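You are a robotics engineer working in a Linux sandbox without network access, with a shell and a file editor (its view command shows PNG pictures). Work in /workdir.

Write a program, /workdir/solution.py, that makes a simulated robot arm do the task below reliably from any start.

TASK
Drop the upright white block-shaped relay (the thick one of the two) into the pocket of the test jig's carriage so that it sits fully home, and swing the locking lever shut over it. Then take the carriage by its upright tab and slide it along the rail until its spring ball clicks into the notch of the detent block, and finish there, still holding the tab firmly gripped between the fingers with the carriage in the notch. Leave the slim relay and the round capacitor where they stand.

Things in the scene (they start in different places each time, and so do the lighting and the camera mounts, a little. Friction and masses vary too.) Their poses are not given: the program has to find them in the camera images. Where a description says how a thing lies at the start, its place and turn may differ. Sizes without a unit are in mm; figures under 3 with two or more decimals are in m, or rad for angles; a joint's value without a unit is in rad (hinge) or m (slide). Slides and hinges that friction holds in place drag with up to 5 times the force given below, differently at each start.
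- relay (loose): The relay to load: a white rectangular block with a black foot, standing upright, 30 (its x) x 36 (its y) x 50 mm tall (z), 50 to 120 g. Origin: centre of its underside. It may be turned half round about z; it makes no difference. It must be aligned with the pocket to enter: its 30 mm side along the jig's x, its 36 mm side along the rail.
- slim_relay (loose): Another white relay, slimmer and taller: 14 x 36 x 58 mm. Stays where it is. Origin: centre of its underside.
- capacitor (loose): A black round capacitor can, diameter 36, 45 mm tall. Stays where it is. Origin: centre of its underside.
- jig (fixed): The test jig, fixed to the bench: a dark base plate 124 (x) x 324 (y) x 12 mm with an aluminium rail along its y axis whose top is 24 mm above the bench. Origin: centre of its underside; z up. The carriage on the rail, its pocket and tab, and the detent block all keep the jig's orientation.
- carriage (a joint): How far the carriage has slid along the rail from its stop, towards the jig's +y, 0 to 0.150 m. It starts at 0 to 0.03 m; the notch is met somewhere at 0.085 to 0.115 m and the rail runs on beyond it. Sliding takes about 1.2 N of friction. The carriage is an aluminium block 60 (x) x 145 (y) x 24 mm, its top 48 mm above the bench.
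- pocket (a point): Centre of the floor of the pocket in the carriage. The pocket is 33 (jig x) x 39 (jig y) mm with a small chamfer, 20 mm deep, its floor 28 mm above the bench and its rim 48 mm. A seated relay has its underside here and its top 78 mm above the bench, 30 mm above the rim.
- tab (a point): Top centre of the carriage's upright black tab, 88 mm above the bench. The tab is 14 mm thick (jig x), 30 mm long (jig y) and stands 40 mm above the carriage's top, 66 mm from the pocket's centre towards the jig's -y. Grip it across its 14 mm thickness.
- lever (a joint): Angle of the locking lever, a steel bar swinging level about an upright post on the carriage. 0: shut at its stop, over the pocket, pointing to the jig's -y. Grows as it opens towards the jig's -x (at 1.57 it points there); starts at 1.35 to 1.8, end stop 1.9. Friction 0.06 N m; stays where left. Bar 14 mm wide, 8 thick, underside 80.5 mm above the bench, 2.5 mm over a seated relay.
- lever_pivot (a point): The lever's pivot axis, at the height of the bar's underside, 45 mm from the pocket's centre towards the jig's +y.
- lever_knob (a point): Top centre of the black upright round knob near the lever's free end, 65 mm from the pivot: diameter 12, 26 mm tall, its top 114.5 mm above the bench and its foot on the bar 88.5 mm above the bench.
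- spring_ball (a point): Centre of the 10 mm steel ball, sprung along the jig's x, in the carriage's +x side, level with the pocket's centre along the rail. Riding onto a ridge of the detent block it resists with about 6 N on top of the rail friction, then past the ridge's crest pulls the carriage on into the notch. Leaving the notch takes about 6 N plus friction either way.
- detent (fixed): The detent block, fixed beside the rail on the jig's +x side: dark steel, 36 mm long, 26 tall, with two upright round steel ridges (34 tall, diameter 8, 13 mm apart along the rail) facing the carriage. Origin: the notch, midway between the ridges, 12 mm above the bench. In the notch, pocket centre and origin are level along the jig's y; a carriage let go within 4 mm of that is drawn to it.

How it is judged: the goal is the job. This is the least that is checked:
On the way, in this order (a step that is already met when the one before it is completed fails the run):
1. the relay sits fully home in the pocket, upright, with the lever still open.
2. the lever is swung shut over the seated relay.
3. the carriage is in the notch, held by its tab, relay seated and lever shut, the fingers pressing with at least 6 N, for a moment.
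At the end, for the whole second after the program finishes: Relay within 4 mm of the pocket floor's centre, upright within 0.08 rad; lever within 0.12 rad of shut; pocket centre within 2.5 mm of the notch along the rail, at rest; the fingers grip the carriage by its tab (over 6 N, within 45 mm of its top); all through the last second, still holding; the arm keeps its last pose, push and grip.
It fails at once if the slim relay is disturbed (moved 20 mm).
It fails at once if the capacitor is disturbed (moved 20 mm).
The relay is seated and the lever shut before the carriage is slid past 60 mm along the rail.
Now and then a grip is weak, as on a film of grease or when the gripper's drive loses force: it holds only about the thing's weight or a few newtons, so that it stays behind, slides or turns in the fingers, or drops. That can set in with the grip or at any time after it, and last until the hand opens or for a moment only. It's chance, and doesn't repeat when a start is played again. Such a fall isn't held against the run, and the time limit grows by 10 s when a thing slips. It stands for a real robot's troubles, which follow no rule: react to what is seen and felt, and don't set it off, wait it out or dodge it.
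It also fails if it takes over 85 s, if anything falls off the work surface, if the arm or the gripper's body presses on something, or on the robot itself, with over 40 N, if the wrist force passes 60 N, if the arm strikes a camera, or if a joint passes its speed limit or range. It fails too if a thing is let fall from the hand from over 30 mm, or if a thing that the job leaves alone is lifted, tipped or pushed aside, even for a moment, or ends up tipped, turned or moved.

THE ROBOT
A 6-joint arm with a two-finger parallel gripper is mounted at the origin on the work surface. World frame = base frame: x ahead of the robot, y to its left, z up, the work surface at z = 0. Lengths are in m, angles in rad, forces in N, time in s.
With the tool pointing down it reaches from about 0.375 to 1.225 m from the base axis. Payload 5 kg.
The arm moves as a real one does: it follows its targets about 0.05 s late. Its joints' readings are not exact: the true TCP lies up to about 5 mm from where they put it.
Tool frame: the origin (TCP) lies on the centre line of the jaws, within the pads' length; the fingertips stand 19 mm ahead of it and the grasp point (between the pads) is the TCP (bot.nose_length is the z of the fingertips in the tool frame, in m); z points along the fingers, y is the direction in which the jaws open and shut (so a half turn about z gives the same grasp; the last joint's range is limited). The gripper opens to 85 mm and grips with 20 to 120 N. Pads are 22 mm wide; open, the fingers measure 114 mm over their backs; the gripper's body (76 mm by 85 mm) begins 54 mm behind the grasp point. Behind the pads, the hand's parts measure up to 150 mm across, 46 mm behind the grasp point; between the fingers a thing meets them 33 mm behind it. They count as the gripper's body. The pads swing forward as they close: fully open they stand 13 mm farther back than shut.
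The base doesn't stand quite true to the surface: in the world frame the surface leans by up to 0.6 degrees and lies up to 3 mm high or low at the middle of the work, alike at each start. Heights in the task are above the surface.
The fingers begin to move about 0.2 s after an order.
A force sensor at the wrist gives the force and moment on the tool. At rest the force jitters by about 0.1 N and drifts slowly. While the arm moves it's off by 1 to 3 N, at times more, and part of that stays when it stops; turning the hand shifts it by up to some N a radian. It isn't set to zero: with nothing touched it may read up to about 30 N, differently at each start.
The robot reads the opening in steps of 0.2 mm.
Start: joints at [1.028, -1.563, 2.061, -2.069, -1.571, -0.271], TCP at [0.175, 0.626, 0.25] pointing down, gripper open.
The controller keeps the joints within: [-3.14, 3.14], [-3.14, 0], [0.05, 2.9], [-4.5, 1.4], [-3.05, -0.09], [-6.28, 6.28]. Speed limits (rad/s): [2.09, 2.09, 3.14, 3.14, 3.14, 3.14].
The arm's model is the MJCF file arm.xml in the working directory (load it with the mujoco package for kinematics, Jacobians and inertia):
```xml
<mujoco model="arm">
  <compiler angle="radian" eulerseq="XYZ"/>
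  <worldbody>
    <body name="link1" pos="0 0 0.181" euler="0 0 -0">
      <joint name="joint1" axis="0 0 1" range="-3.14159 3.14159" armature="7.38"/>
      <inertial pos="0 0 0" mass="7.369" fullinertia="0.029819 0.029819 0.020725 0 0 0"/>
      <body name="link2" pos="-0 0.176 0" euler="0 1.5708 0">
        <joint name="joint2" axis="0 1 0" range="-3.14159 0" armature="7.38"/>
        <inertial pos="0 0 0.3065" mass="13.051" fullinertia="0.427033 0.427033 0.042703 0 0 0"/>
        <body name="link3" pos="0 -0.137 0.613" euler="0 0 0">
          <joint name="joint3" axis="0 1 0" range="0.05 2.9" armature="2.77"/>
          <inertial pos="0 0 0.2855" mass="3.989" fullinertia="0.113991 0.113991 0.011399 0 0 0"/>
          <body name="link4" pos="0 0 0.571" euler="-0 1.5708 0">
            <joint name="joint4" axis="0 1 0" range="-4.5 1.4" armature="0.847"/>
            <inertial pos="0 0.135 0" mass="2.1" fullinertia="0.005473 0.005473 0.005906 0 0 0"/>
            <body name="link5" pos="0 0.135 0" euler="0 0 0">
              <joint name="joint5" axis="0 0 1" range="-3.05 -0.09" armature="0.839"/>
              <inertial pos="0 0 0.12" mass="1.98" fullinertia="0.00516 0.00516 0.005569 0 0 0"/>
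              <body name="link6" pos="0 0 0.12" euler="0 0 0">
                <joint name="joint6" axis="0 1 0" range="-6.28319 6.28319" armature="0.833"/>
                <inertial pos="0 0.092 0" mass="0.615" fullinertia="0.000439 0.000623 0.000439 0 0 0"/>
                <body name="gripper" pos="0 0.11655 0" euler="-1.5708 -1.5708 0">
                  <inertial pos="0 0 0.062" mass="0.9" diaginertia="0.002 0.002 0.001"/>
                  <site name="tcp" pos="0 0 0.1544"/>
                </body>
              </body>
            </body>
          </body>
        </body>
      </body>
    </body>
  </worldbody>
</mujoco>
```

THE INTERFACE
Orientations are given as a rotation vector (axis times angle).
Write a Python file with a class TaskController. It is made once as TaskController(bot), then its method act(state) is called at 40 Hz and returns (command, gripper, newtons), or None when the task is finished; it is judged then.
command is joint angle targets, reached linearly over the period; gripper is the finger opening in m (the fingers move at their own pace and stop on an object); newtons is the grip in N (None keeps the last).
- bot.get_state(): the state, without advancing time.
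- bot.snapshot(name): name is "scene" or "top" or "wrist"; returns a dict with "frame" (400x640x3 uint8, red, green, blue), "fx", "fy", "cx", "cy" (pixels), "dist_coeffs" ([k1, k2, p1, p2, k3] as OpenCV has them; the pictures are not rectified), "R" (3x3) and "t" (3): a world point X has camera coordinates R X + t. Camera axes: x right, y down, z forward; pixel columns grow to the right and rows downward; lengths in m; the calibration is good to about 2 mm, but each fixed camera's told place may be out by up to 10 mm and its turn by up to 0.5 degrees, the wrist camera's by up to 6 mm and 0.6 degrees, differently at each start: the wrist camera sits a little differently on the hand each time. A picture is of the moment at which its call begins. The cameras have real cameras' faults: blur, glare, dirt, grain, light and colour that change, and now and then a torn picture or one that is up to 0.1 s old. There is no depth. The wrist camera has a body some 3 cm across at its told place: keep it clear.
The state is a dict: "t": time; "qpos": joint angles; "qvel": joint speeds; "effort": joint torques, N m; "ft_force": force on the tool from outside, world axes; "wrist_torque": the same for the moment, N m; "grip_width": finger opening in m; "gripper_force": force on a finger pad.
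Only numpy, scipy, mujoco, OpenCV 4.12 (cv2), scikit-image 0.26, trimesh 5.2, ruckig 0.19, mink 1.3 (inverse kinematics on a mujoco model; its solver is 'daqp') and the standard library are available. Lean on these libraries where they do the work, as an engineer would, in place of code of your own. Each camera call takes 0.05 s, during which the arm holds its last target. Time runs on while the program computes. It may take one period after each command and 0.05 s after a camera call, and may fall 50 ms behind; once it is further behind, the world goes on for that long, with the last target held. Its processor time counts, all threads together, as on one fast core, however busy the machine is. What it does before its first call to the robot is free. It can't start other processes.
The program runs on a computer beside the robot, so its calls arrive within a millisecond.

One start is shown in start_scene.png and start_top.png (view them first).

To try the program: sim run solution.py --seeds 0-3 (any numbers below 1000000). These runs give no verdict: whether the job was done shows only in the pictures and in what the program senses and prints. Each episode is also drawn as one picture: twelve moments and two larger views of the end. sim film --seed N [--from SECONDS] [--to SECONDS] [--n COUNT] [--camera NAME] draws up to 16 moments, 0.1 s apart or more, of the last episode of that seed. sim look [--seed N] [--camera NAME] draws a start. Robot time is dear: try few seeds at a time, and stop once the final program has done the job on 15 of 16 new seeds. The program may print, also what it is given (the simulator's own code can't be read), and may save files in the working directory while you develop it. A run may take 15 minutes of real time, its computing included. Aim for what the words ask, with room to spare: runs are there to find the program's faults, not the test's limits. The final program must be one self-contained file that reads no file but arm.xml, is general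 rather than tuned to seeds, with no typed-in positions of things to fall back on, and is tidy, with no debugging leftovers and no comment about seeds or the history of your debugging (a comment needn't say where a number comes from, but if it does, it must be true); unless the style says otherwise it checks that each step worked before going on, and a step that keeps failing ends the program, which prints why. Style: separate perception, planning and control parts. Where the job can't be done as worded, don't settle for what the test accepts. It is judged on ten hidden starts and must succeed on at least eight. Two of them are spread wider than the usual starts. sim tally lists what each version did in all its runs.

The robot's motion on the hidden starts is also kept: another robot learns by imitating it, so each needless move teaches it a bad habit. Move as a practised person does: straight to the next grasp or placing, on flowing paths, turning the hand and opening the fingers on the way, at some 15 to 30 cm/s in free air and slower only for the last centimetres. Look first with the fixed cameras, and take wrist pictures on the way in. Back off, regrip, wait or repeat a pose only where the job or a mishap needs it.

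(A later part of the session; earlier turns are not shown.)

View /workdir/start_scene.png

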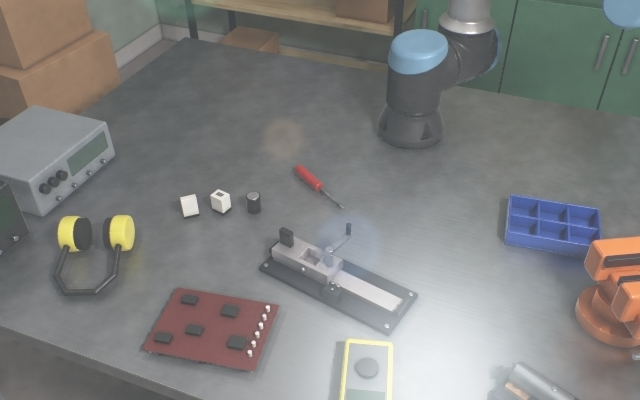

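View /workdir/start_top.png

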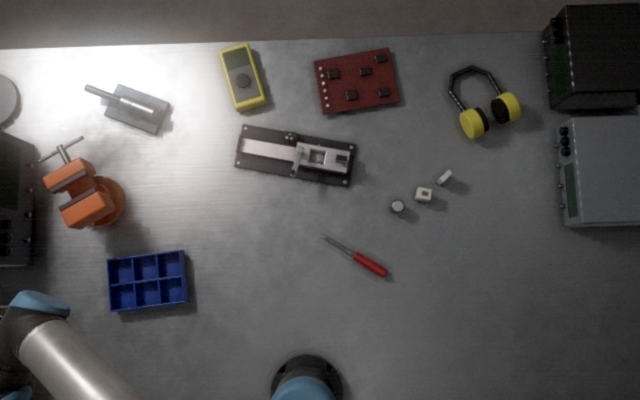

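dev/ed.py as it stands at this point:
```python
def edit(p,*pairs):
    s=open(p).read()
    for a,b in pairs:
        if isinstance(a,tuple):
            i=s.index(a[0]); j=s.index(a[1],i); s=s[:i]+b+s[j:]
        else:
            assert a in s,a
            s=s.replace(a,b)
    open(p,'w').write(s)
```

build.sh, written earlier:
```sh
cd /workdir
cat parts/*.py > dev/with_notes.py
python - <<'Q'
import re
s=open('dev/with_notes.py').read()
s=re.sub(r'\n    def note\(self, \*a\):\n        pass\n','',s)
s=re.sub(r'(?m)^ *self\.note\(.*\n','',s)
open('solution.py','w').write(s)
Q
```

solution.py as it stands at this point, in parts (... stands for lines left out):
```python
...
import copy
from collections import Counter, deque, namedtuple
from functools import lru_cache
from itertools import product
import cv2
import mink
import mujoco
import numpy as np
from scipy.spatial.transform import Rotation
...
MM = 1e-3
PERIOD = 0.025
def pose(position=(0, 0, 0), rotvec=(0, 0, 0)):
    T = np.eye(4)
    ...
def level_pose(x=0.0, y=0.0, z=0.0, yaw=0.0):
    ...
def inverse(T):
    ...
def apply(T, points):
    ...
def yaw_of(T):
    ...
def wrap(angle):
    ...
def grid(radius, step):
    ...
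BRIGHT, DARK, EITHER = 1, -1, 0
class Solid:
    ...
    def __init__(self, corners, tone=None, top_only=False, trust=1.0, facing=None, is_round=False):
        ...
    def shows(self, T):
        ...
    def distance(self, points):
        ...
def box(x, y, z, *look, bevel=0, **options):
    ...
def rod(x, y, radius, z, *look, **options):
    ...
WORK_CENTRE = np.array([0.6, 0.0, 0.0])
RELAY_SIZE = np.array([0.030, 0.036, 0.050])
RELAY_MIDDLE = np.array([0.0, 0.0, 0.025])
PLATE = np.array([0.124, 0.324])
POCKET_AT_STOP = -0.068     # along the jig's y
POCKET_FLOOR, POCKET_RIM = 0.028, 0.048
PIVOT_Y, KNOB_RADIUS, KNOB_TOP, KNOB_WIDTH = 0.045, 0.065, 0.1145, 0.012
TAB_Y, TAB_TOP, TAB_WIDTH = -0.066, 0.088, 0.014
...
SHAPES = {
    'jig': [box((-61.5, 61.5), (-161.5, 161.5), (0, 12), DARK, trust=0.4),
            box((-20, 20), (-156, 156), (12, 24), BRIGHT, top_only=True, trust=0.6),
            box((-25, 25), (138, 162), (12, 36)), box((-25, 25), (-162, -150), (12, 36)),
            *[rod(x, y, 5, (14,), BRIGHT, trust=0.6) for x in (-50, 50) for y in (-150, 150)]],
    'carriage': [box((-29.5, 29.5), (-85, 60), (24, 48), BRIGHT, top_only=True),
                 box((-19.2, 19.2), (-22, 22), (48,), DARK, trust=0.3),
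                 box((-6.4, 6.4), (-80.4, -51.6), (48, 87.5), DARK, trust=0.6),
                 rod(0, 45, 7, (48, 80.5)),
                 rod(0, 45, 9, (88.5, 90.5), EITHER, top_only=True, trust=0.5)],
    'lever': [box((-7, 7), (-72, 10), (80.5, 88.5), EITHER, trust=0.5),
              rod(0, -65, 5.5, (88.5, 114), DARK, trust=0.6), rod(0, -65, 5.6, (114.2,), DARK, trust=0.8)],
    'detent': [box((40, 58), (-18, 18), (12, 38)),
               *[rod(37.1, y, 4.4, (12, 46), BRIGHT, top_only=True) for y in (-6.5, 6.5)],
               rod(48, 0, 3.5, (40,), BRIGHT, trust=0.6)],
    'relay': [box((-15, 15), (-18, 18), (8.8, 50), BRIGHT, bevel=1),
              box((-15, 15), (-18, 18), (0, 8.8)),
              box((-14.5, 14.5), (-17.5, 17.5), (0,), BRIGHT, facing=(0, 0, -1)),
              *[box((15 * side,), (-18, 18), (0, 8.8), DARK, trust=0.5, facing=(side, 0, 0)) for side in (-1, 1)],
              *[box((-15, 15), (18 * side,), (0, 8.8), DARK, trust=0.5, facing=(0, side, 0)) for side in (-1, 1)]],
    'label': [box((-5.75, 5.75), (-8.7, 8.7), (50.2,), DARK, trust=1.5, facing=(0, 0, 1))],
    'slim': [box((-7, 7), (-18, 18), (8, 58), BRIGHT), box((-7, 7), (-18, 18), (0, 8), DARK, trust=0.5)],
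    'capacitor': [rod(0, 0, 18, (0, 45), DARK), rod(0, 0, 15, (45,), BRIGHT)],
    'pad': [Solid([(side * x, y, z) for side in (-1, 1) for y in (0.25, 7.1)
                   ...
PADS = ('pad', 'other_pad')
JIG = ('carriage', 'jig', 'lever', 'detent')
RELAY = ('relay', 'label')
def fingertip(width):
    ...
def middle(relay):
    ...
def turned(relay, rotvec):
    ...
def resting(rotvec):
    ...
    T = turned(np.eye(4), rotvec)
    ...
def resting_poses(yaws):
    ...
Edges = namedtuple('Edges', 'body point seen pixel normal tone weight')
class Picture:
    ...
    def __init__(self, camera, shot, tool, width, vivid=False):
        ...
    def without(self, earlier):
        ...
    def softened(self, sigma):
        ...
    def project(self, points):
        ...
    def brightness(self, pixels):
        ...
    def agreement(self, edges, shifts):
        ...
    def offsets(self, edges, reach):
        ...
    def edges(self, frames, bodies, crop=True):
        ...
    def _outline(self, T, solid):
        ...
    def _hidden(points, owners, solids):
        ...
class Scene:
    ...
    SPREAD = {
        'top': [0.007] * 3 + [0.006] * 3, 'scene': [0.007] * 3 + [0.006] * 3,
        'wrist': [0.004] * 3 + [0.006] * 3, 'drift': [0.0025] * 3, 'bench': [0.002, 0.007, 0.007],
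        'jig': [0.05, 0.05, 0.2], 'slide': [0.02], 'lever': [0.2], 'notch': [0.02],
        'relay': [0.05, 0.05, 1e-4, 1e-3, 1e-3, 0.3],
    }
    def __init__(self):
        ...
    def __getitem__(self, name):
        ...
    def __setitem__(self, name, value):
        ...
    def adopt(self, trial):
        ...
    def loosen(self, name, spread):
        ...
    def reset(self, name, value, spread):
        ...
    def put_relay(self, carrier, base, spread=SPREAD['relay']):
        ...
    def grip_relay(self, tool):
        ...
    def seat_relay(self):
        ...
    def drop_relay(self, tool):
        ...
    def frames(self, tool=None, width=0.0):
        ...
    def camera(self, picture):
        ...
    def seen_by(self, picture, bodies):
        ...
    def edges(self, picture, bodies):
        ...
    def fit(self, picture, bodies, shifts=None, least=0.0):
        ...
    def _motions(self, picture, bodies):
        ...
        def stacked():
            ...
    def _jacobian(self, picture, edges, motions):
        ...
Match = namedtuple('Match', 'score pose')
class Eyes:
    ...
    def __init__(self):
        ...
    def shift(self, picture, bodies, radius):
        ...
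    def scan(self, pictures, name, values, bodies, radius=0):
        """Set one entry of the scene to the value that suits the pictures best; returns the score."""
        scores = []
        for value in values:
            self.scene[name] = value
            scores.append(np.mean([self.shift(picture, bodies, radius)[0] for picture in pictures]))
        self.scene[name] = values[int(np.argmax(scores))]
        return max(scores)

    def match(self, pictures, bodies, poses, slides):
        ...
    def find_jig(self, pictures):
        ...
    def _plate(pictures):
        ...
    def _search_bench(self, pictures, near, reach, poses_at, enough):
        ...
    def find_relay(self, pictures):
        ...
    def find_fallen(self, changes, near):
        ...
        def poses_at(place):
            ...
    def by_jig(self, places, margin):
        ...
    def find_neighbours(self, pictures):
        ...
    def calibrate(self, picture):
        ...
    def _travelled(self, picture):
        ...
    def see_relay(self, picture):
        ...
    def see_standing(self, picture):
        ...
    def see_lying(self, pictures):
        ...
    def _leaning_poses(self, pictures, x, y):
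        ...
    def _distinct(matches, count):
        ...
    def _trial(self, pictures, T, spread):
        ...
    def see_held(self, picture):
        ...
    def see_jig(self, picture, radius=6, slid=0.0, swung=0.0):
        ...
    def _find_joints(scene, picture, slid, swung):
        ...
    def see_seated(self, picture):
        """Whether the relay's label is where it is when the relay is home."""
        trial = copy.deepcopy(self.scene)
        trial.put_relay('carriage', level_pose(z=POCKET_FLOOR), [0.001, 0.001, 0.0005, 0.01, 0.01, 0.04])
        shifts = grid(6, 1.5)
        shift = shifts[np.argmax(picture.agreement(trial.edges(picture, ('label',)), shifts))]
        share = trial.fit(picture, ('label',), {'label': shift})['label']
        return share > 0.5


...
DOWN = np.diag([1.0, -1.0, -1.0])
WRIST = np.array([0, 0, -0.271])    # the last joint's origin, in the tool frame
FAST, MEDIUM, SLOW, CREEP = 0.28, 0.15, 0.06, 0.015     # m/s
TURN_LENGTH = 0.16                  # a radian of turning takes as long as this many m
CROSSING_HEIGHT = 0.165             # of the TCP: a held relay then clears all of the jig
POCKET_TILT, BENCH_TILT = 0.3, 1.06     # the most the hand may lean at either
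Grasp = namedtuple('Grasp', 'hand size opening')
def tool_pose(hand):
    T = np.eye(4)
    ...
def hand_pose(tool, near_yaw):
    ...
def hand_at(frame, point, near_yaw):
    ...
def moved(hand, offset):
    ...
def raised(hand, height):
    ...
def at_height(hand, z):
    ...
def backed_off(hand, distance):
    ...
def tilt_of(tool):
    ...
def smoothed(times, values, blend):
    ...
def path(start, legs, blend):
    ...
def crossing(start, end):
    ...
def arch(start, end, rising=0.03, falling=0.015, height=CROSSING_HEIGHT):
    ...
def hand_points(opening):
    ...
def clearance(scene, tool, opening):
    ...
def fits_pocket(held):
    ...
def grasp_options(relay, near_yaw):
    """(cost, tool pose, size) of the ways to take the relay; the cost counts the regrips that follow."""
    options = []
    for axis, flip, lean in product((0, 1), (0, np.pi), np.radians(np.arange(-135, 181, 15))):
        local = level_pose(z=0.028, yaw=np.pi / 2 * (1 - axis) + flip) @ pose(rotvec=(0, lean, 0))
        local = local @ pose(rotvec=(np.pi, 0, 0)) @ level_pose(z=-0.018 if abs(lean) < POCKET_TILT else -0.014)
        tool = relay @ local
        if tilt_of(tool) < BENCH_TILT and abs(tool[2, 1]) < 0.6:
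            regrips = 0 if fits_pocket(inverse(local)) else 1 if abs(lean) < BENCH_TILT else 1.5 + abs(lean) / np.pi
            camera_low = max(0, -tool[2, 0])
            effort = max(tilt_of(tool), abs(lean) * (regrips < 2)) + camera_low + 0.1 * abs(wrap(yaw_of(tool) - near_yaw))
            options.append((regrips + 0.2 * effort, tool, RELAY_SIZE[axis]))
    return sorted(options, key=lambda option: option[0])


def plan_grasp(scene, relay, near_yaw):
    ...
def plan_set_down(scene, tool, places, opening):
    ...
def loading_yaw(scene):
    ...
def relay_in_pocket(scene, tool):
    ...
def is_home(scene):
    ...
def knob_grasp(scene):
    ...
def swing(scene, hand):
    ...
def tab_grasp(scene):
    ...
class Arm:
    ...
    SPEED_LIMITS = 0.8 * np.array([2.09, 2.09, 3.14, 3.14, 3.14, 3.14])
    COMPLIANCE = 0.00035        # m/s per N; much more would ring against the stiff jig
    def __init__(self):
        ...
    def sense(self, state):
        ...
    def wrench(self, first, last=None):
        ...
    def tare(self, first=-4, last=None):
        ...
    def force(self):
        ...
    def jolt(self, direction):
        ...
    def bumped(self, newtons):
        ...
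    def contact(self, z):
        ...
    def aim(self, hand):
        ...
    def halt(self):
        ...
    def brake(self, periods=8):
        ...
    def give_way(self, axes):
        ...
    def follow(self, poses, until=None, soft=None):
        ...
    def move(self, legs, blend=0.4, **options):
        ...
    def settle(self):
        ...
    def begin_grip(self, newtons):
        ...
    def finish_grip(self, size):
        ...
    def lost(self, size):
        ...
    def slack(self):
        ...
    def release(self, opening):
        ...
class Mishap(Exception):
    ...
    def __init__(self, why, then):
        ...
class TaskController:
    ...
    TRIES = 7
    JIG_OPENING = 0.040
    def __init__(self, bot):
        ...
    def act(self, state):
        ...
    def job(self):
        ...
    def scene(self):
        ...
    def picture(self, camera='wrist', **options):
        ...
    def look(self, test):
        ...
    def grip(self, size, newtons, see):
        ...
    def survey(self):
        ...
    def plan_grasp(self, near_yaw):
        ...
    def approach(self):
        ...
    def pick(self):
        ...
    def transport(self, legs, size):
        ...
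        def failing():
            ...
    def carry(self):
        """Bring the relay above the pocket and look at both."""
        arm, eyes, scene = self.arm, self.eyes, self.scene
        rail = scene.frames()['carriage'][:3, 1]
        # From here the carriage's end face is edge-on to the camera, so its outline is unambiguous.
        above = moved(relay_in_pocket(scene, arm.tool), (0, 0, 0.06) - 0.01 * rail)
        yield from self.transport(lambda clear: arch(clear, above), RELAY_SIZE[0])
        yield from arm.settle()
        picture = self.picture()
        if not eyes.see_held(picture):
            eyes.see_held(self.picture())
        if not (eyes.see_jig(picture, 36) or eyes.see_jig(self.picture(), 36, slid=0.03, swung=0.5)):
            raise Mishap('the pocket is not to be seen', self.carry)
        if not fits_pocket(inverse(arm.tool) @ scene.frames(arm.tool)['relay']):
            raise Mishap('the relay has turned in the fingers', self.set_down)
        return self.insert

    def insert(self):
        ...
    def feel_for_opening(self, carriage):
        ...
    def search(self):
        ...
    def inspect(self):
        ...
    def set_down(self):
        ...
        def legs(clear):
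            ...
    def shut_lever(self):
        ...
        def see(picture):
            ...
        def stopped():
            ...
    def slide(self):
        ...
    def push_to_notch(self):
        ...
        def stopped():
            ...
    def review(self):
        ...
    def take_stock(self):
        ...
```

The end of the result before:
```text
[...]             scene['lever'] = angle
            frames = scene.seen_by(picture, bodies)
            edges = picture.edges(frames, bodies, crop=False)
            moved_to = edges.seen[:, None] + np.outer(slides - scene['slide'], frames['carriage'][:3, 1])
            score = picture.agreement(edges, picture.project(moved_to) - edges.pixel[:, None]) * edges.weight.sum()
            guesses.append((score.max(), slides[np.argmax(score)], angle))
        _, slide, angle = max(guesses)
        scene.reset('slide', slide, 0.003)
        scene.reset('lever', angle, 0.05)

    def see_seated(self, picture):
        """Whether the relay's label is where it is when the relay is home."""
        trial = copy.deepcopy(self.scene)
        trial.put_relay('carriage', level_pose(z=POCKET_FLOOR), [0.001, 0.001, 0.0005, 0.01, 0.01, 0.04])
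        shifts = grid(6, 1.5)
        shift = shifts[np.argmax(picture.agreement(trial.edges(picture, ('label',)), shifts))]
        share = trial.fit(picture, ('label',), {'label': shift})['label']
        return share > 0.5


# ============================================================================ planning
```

```bash
cd /workdir && export OMP_NUM_THREADS=1; python - <<'P'
import sys; sys.path.insert(0,'dev'); from ed import edit
edit('parts/3_eyes.py',
('suits the pictures best; returns the score."""','suits the pictures best."""'),
("        return max(scores)\n",""),
("""        share = trial.fit(picture, ('label',), {'label': shift})['label']
        self.note('see_seated', share)
        return share > 0.5
""","""        shares = trial.fit(picture, ('label',), {'label': shift})
        self.note('see_seated', shares)
        return shares['label'] > 0.5
"""))
edit('parts/4_plan.py',
("""            camera_low = max(0, -tool[2, 0])
            effort = max(tilt_of(tool), abs(lean) * (regrips < 2)) + camera_low + 0.1 * abs(wrap(yaw_of(tool) - near_yaw))
""","""            camera_low, turn = max(0, -tool[2, 0]), abs(wrap(yaw_of(tool) - near_yaw))
            effort = max(tilt_of(tool), abs(lean) * (regrips < 2)) + camera_low + 0.1 * turn
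"""))
edit('parts/5_ctrl.py',
("""        # From here the carriage's end face is edge-on to the camera, so its outline is unambiguous.
        above = moved(relay_in_pocket(scene, arm.tool), (0, 0, 0.06) - 0.01 * rail)
""","""        height = 0.06 if self.runs[self.carry] % 2 else 0.075       # a second try gets another view
        # From here the carriage's end face is edge-on to the camera, so its outline is unambiguous.
        above = moved(relay_in_pocket(scene, arm.tool), (0, 0, height) - 0.01 * rail)
"""))
P
sh dev/build.sh; python -m py_compile solution.py; awk 'length>120' solution.py; md5sum solution.py; sim run solution.py --seeds 100-103
```

```text
578719b4ab33a4114fc06cb85c94b8e8  solution.py
seed 100: ran (21.47 s, 0.62 s of it while the program computed)
  peaks (forces smoothed over 0.04 s; joint_speed as a share of its limit): {'wrist_N': 14.23, 'joint_speed': 0.57}
seed 101: ran (21.52 s, 0.97 s of it while the program computed)
  peaks (forces smoothed over 0.04 s; joint_speed as a share of its limit): {'wrist_N': 14.43, 'joint_speed': 0.55}
seed 102: ran (24.27 s, 0.53 s of it while the program computed)
  peaks (forces smoothed over 0.04 s; joint_speed as a share of its limit): {'wrist_N': 26.43, 'joint_speed': 0.55}
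  printed:
    carry: the grip went slack, so the relay was put back
seed 103: ran (21.62 s, 0.52 s of it while the program computed)
  peaks (forces smoothed over 0.04 s; joint_speed as a share of its limit): {'wrist_N': 14.77, 'joint_speed': 0.54}
seed 100 drawn, picture: /workdir/pics/film_61_100.png
seed 101 drawn, picture: /workdir/pics/film_61_101.png
seed 102 drawn, picture: /workdir/pics/film_61_102.png
seed 103 drawn, picture: /workdir/pics/film_61_103.png
4 run
```

View /workdir/pics/film_61_100.png

View /workdir/pics/film_61_102.png

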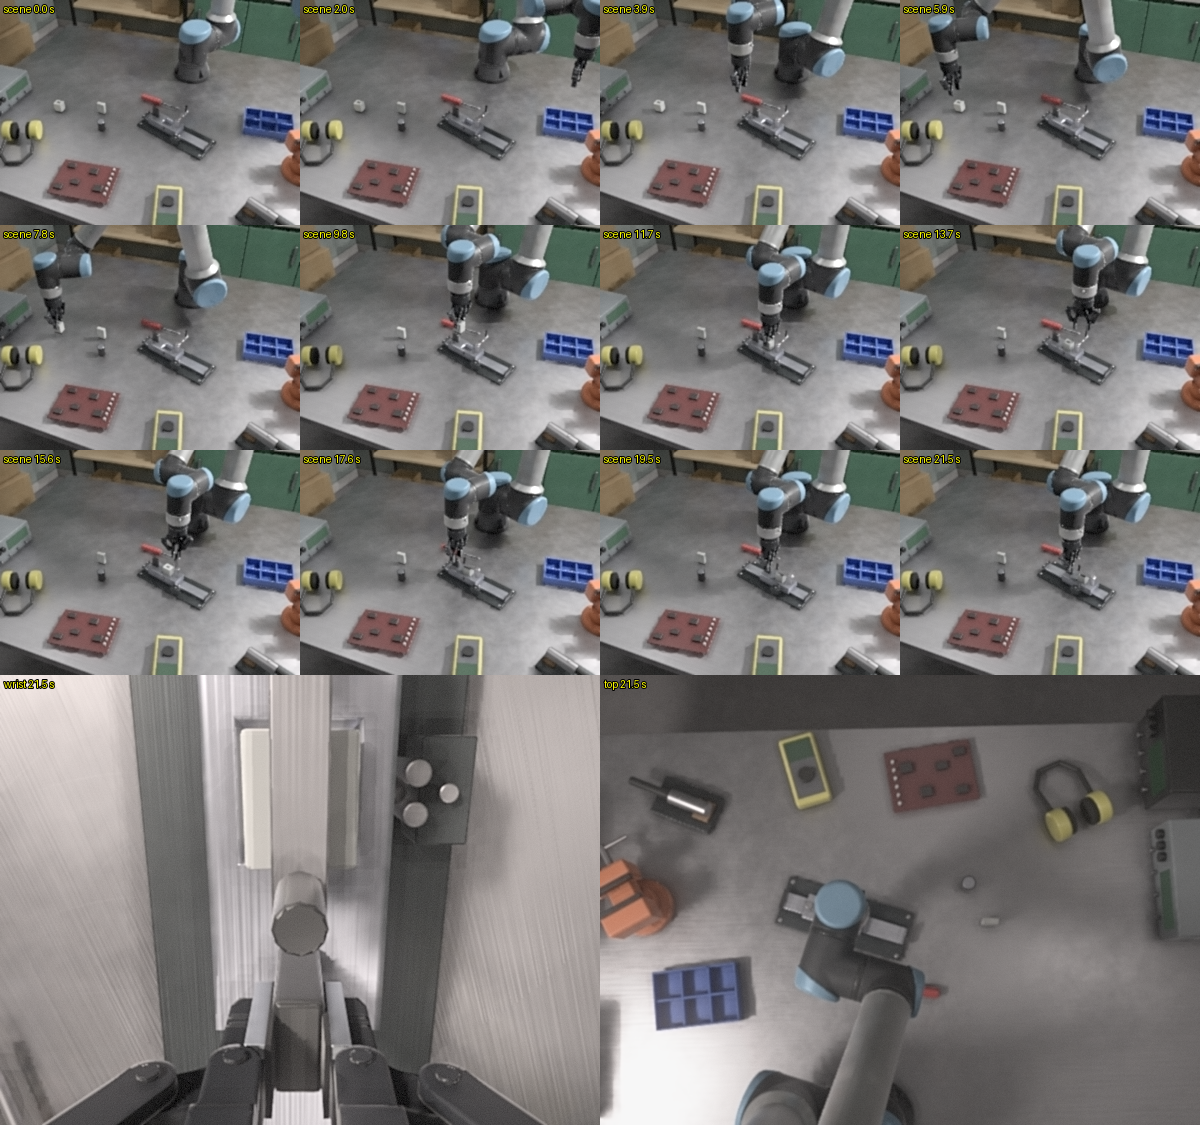

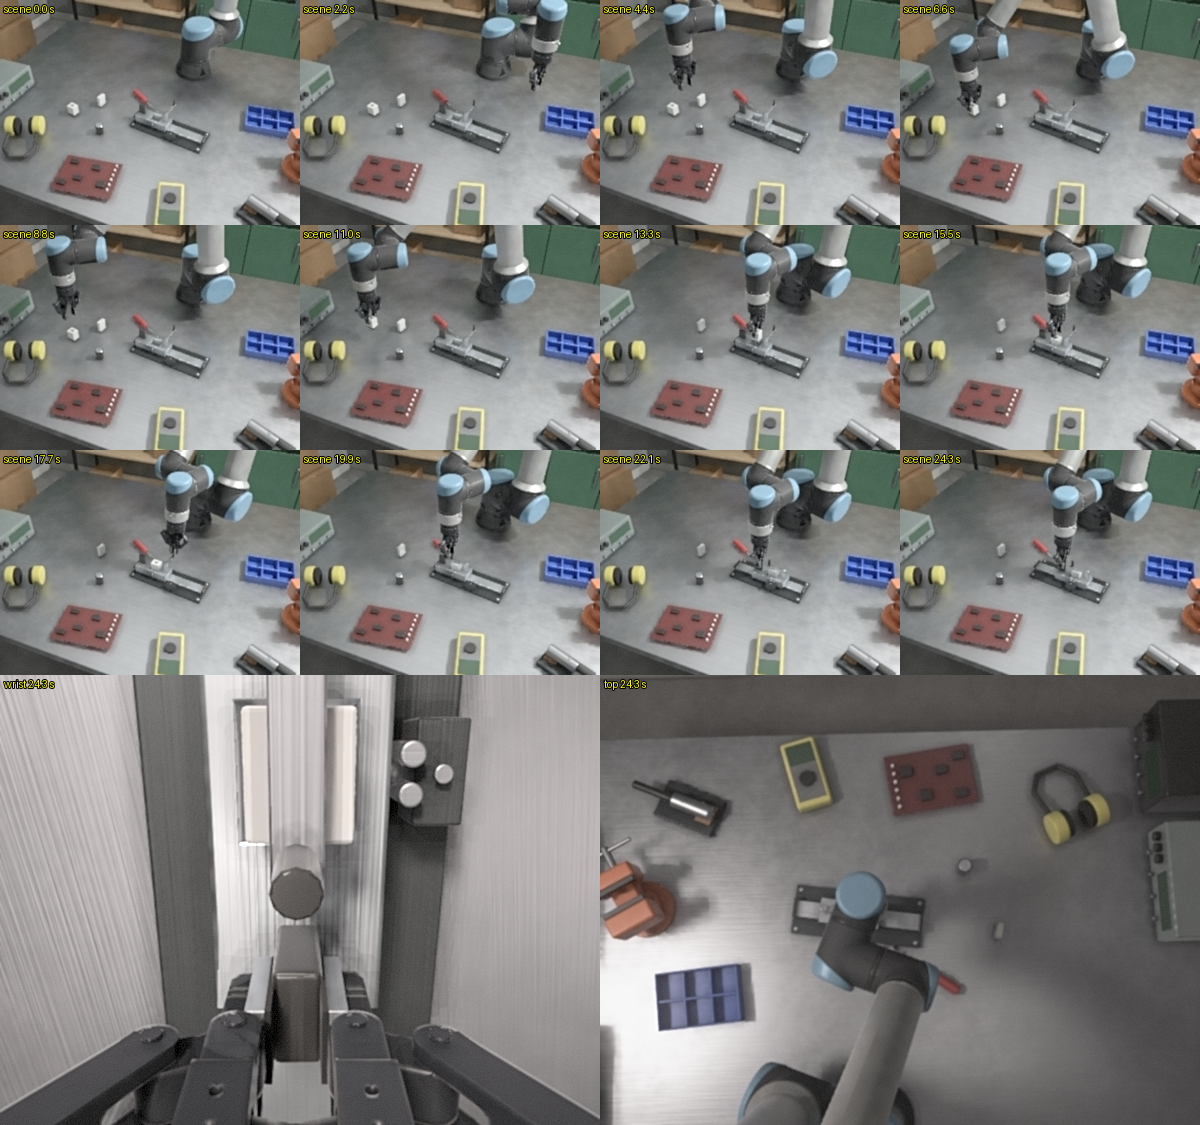

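```bash
cd /workdir && sim run solution.py --seeds 104-109
```

```text
seed 104: ran (19.51 s, 0.21 s of it while the program computed)
  peaks (forces smoothed over 0.04 s; joint_speed as a share of its limit): {'wrist_N': 15.71, 'joint_speed': 0.56}
seed 105: ran (21.26 s, 0.96 s of it while the program computed)
  peaks (forces smoothed over 0.04 s; joint_speed as a share of its limit): {'wrist_N': 13.95, 'joint_speed': 0.56}
seed 106: ran (19.51 s, 0.26 s of it while the program computed)
  peaks (forces smoothed over 0.04 s; joint_speed as a share of its limit): {'wrist_N': 12.46, 'joint_speed': 0.55}
seed 107: ran (19.68 s, 0.38 s of it while the program computed)
  peaks (forces smoothed over 0.04 s; joint_speed as a share of its limit): {'wrist_N': 15.98, 'joint_speed': 0.53}
seed 108: ran (20.29 s, 0.44 s of it while the program computed)
  peaks (forces smoothed over 0.04 s; joint_speed as a share of its limit): {'wrist_N': 13.46, 'joint_speed': 0.55}
seed 109: ran (21.13 s, 0.46 s of it while the program computed)
  peaks (forces smoothed over 0.04 s; joint_speed as a share of its limit): {'wrist_N': 21.35, 'joint_speed': 0.56}
seed 104 drawn, picture: /workdir/pics/film_67_104.png
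seed 105 drawn, picture: /workdir/pics/film_67_105.png
seed 106 drawn, picture: /workdir/pics/film_67_106.png
seed 107 drawn, picture: /workdir/pics/film_67_107.png
seed 108 drawn, picture: /workdir/pics/film_67_108.png
seed 109 drawn, picture: /workdir/pics/film_67_109.png
6 run
```

```bash
cd /workdir && sim run solution.py --seeds 110-115; python - <<'P'
import cv2,glob,numpy as np
ims=[]
for s in range(100,116):
    im=cv2.imread(glob.glob(f'/workdir/pics/film_*_{s}.png')[0])[675:,100:520].copy()
    cv2.putText(im,str(s),(5,40),0,1,(0,255,255),2); ims.append(im)
cv2.imwrite('/workdir/pics/ends.png',np.vstack([np.hstack(ims[r:r+4]) for r in range(0,16,4)]))
P
sim tally | tail -3; md5sum solution.py
```

View /workdir/pics/ends.png

```text
seed 110: ran (20.17 s, 0.24 s of it while the program computed)
  peaks (forces smoothed over 0.04 s; joint_speed as a share of its limit): {'wrist_N': 11.06, 'joint_speed': 0.54}
seed 111: ran (20.17 s, 0.33 s of it while the program computed)
  peaks (forces smoothed over 0.04 s; joint_speed as a share of its limit): {'wrist_N': 12.96, 'joint_speed': 0.54}
seed 112: ran (20.57 s, 0.33 s of it while the program computed)
  peaks (forces smoothed over 0.04 s; joint_speed as a share of its limit): {'wrist_N': 24.33, 'joint_speed': 0.56}
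seed 113: ran (20.13 s, 0.26 s of it while the program computed)
  peaks (forces smoothed over 0.04 s; joint_speed as a share of its limit): {'wrist_N': 11.75, 'joint_speed': 0.54}
seed 114: ran (21.02 s, 0.3 s of it while the program computed)
  peaks (forces smoothed over 0.04 s; joint_speed as a share of its limit): {'wrist_N': 11.6, 'joint_speed': 0.53}
seed 115: ran (21.24 s, 0.42 s of it while the program computed)
  peaks (forces smoothed over 0.04 s; joint_speed as a share of its limit): {'wrist_N': 16.95, 'joint_speed': 0.55}
seed 110 drawn, picture: /workdir/pics/film_73_110.png
seed 111 drawn, picture: /workdir/pics/film_73_111.png
seed 112 drawn, picture: /workdir/pics/film_73_112.png
seed 113 drawn, picture: /workdir/pics/film_73_113.png
seed 114 drawn, picture: /workdir/pics/film_73_114.png
seed 115 drawn, picture: /workdir/pics/film_73_115.png
6 run
version 10, dev_run.py: 8 runs, on seeds 12-19; peak wrist force 25 N, highest fall 54 mm, largest shift of a thing to be left alone 0 mm
version 11, dev_run.py: 3 runs, on seeds 16-17,19; peak wrist force 21 N, highest fall 0 mm, largest shift of a thing to be left alone 0 mm
version 12, solution.py as it stands: 16 runs, on seeds 100-115; peak wrist force 26 N, highest fall 0 mm, largest shift of a thing to be left alone 0 mm
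578719b4ab33a4114fc06cb85c94b8e8  solution.py
```

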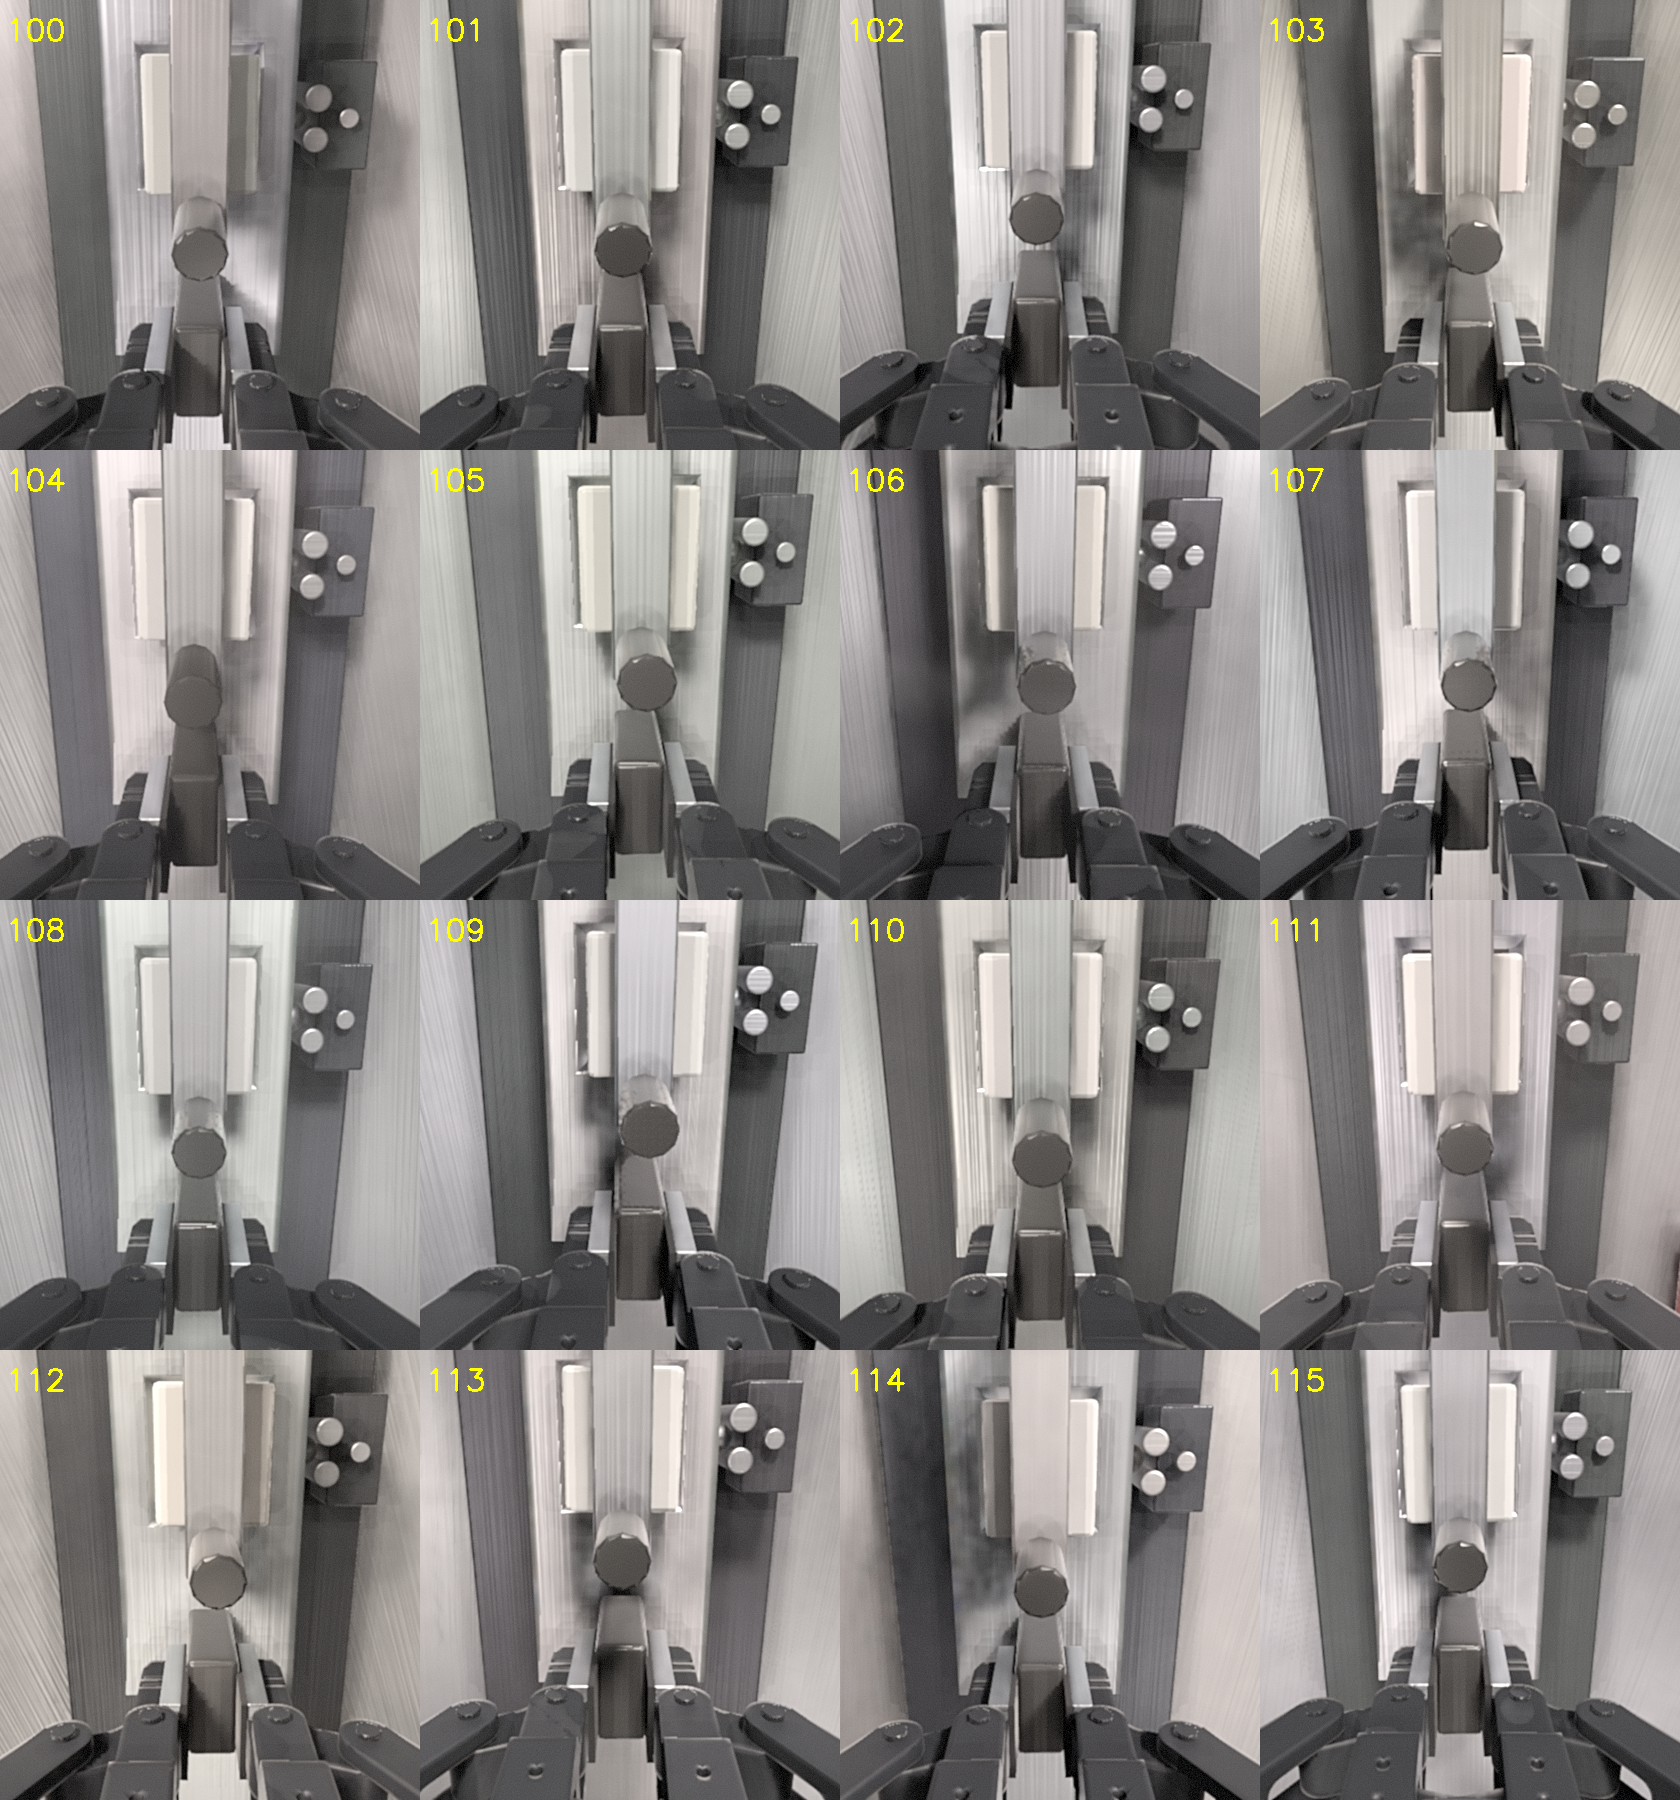

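```bash
cd /workdir && grep -n "#" solution.py | cut -c1-170; grep -n "open(\|from_xml\|print(\|^import\|^from" solution.py; wc -l solution.py; md5sum solution.py
```

```text
25:# ============================================================================ geometry
113:POCKET_AT_STOP = -0.068     # along the jig's y
118:# Sizes are as the edges appear, which for bevelled things is a little under the true size.
119:# The jig's moving parts have their origins at bench height: the carriage below the pocket, the
120:# lever below its pivot, the detent level with the notch. A pad's origin is the middle of its tip.
183:# ============================================================================ perception
207:        self.scale = 3 if camera == 'wrist' else 1      # pixels across a blurred edge
212:        self.faint = max(2.5 * float(np.median(slope[::4, ::4])), 0.8 / self.scale)     # the slope of grain
295:        # Errors along one edge are mostly the same error, so a long edge counts little more.
333:        self.known = set()          # the bodies that have been found
334:        self.neighbours = {}        # poses on the bench of the slim relay and the capacitor
488:    # ---- searches
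518:    # ---- with the fixed cameras
540:        sizes = (49, 7), (53, 21), (61, 27)     # of the rail, the plate and its surroundings, in cells
550:                # The cameras' told places disagree by up to a few cells.
619:    # ---- with the wrist camera
782:# ============================================================================ planning
783:# A hand pose is (x, y, z, yaw, pitch, roll) of the TCP. With pitch and roll zero the fingers
784:# point down, and yaw is the heading of the side that carries the wrist camera.
787:WRIST = np.array([0, 0, -0.271])    # the last joint's origin, in the tool frame
788:FAST, MEDIUM, SLOW, CREEP = 0.28, 0.15, 0.06, 0.015     # m/s
789:TURN_LENGTH = 0.16                  # a radian of turning takes as long as this many m
790:CROSSING_HEIGHT = 0.165             # of the TCP: a held relay then clears all of the jig
791:POCKET_TILT, BENCH_TILT = 0.3, 1.06     # the most the hand may lean at either
886:        return -np.inf      # leaning so, the arm would fold up on itself
934:            # The bench is freer toward its middle, so the hand had better lean that way.
984:# ============================================================================ control
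992:    COMPLIANCE = 0.00035        # m/s per N; much more would ring against the stiff jig
1016:    # ---- feeling
1042:    # ---- moving
1090:    # ---- the fingers
1192:    # ---- the relay
1269:        height = 0.06 if self.runs[self.carry] % 2 else 0.075       # a second try gets another view
1270:        # From here the carriage's end face is edge-on to the camera, so its outline is unambiguous.
1331:    # ---- a relay that has slipped
1397:    # ---- the lever and the carriage
1472:            # The ball resists up the near ridge, pulls past its crest and at once resists again on the far ridge.
8:import copy
9:from collections import Counter, deque, namedtuple
10:from functools import lru_cache
11:from itertools import product
13:import cv2
14:import mink
15:import mujoco
16:import numpy as np
17:from scipy.spatial.transform import Rotation
995:        model = mujoco.MjModel.from_xml_path('arm.xml')
1156:                print(f'Giving up after {self.TRIES} tries at {step.__name__}: {trouble}')
1162:                print(f'{step.__name__}: {mishap}')
1502 solution.py
578719b4ab33a4114fc06cb85c94b8e8  solution.py
```

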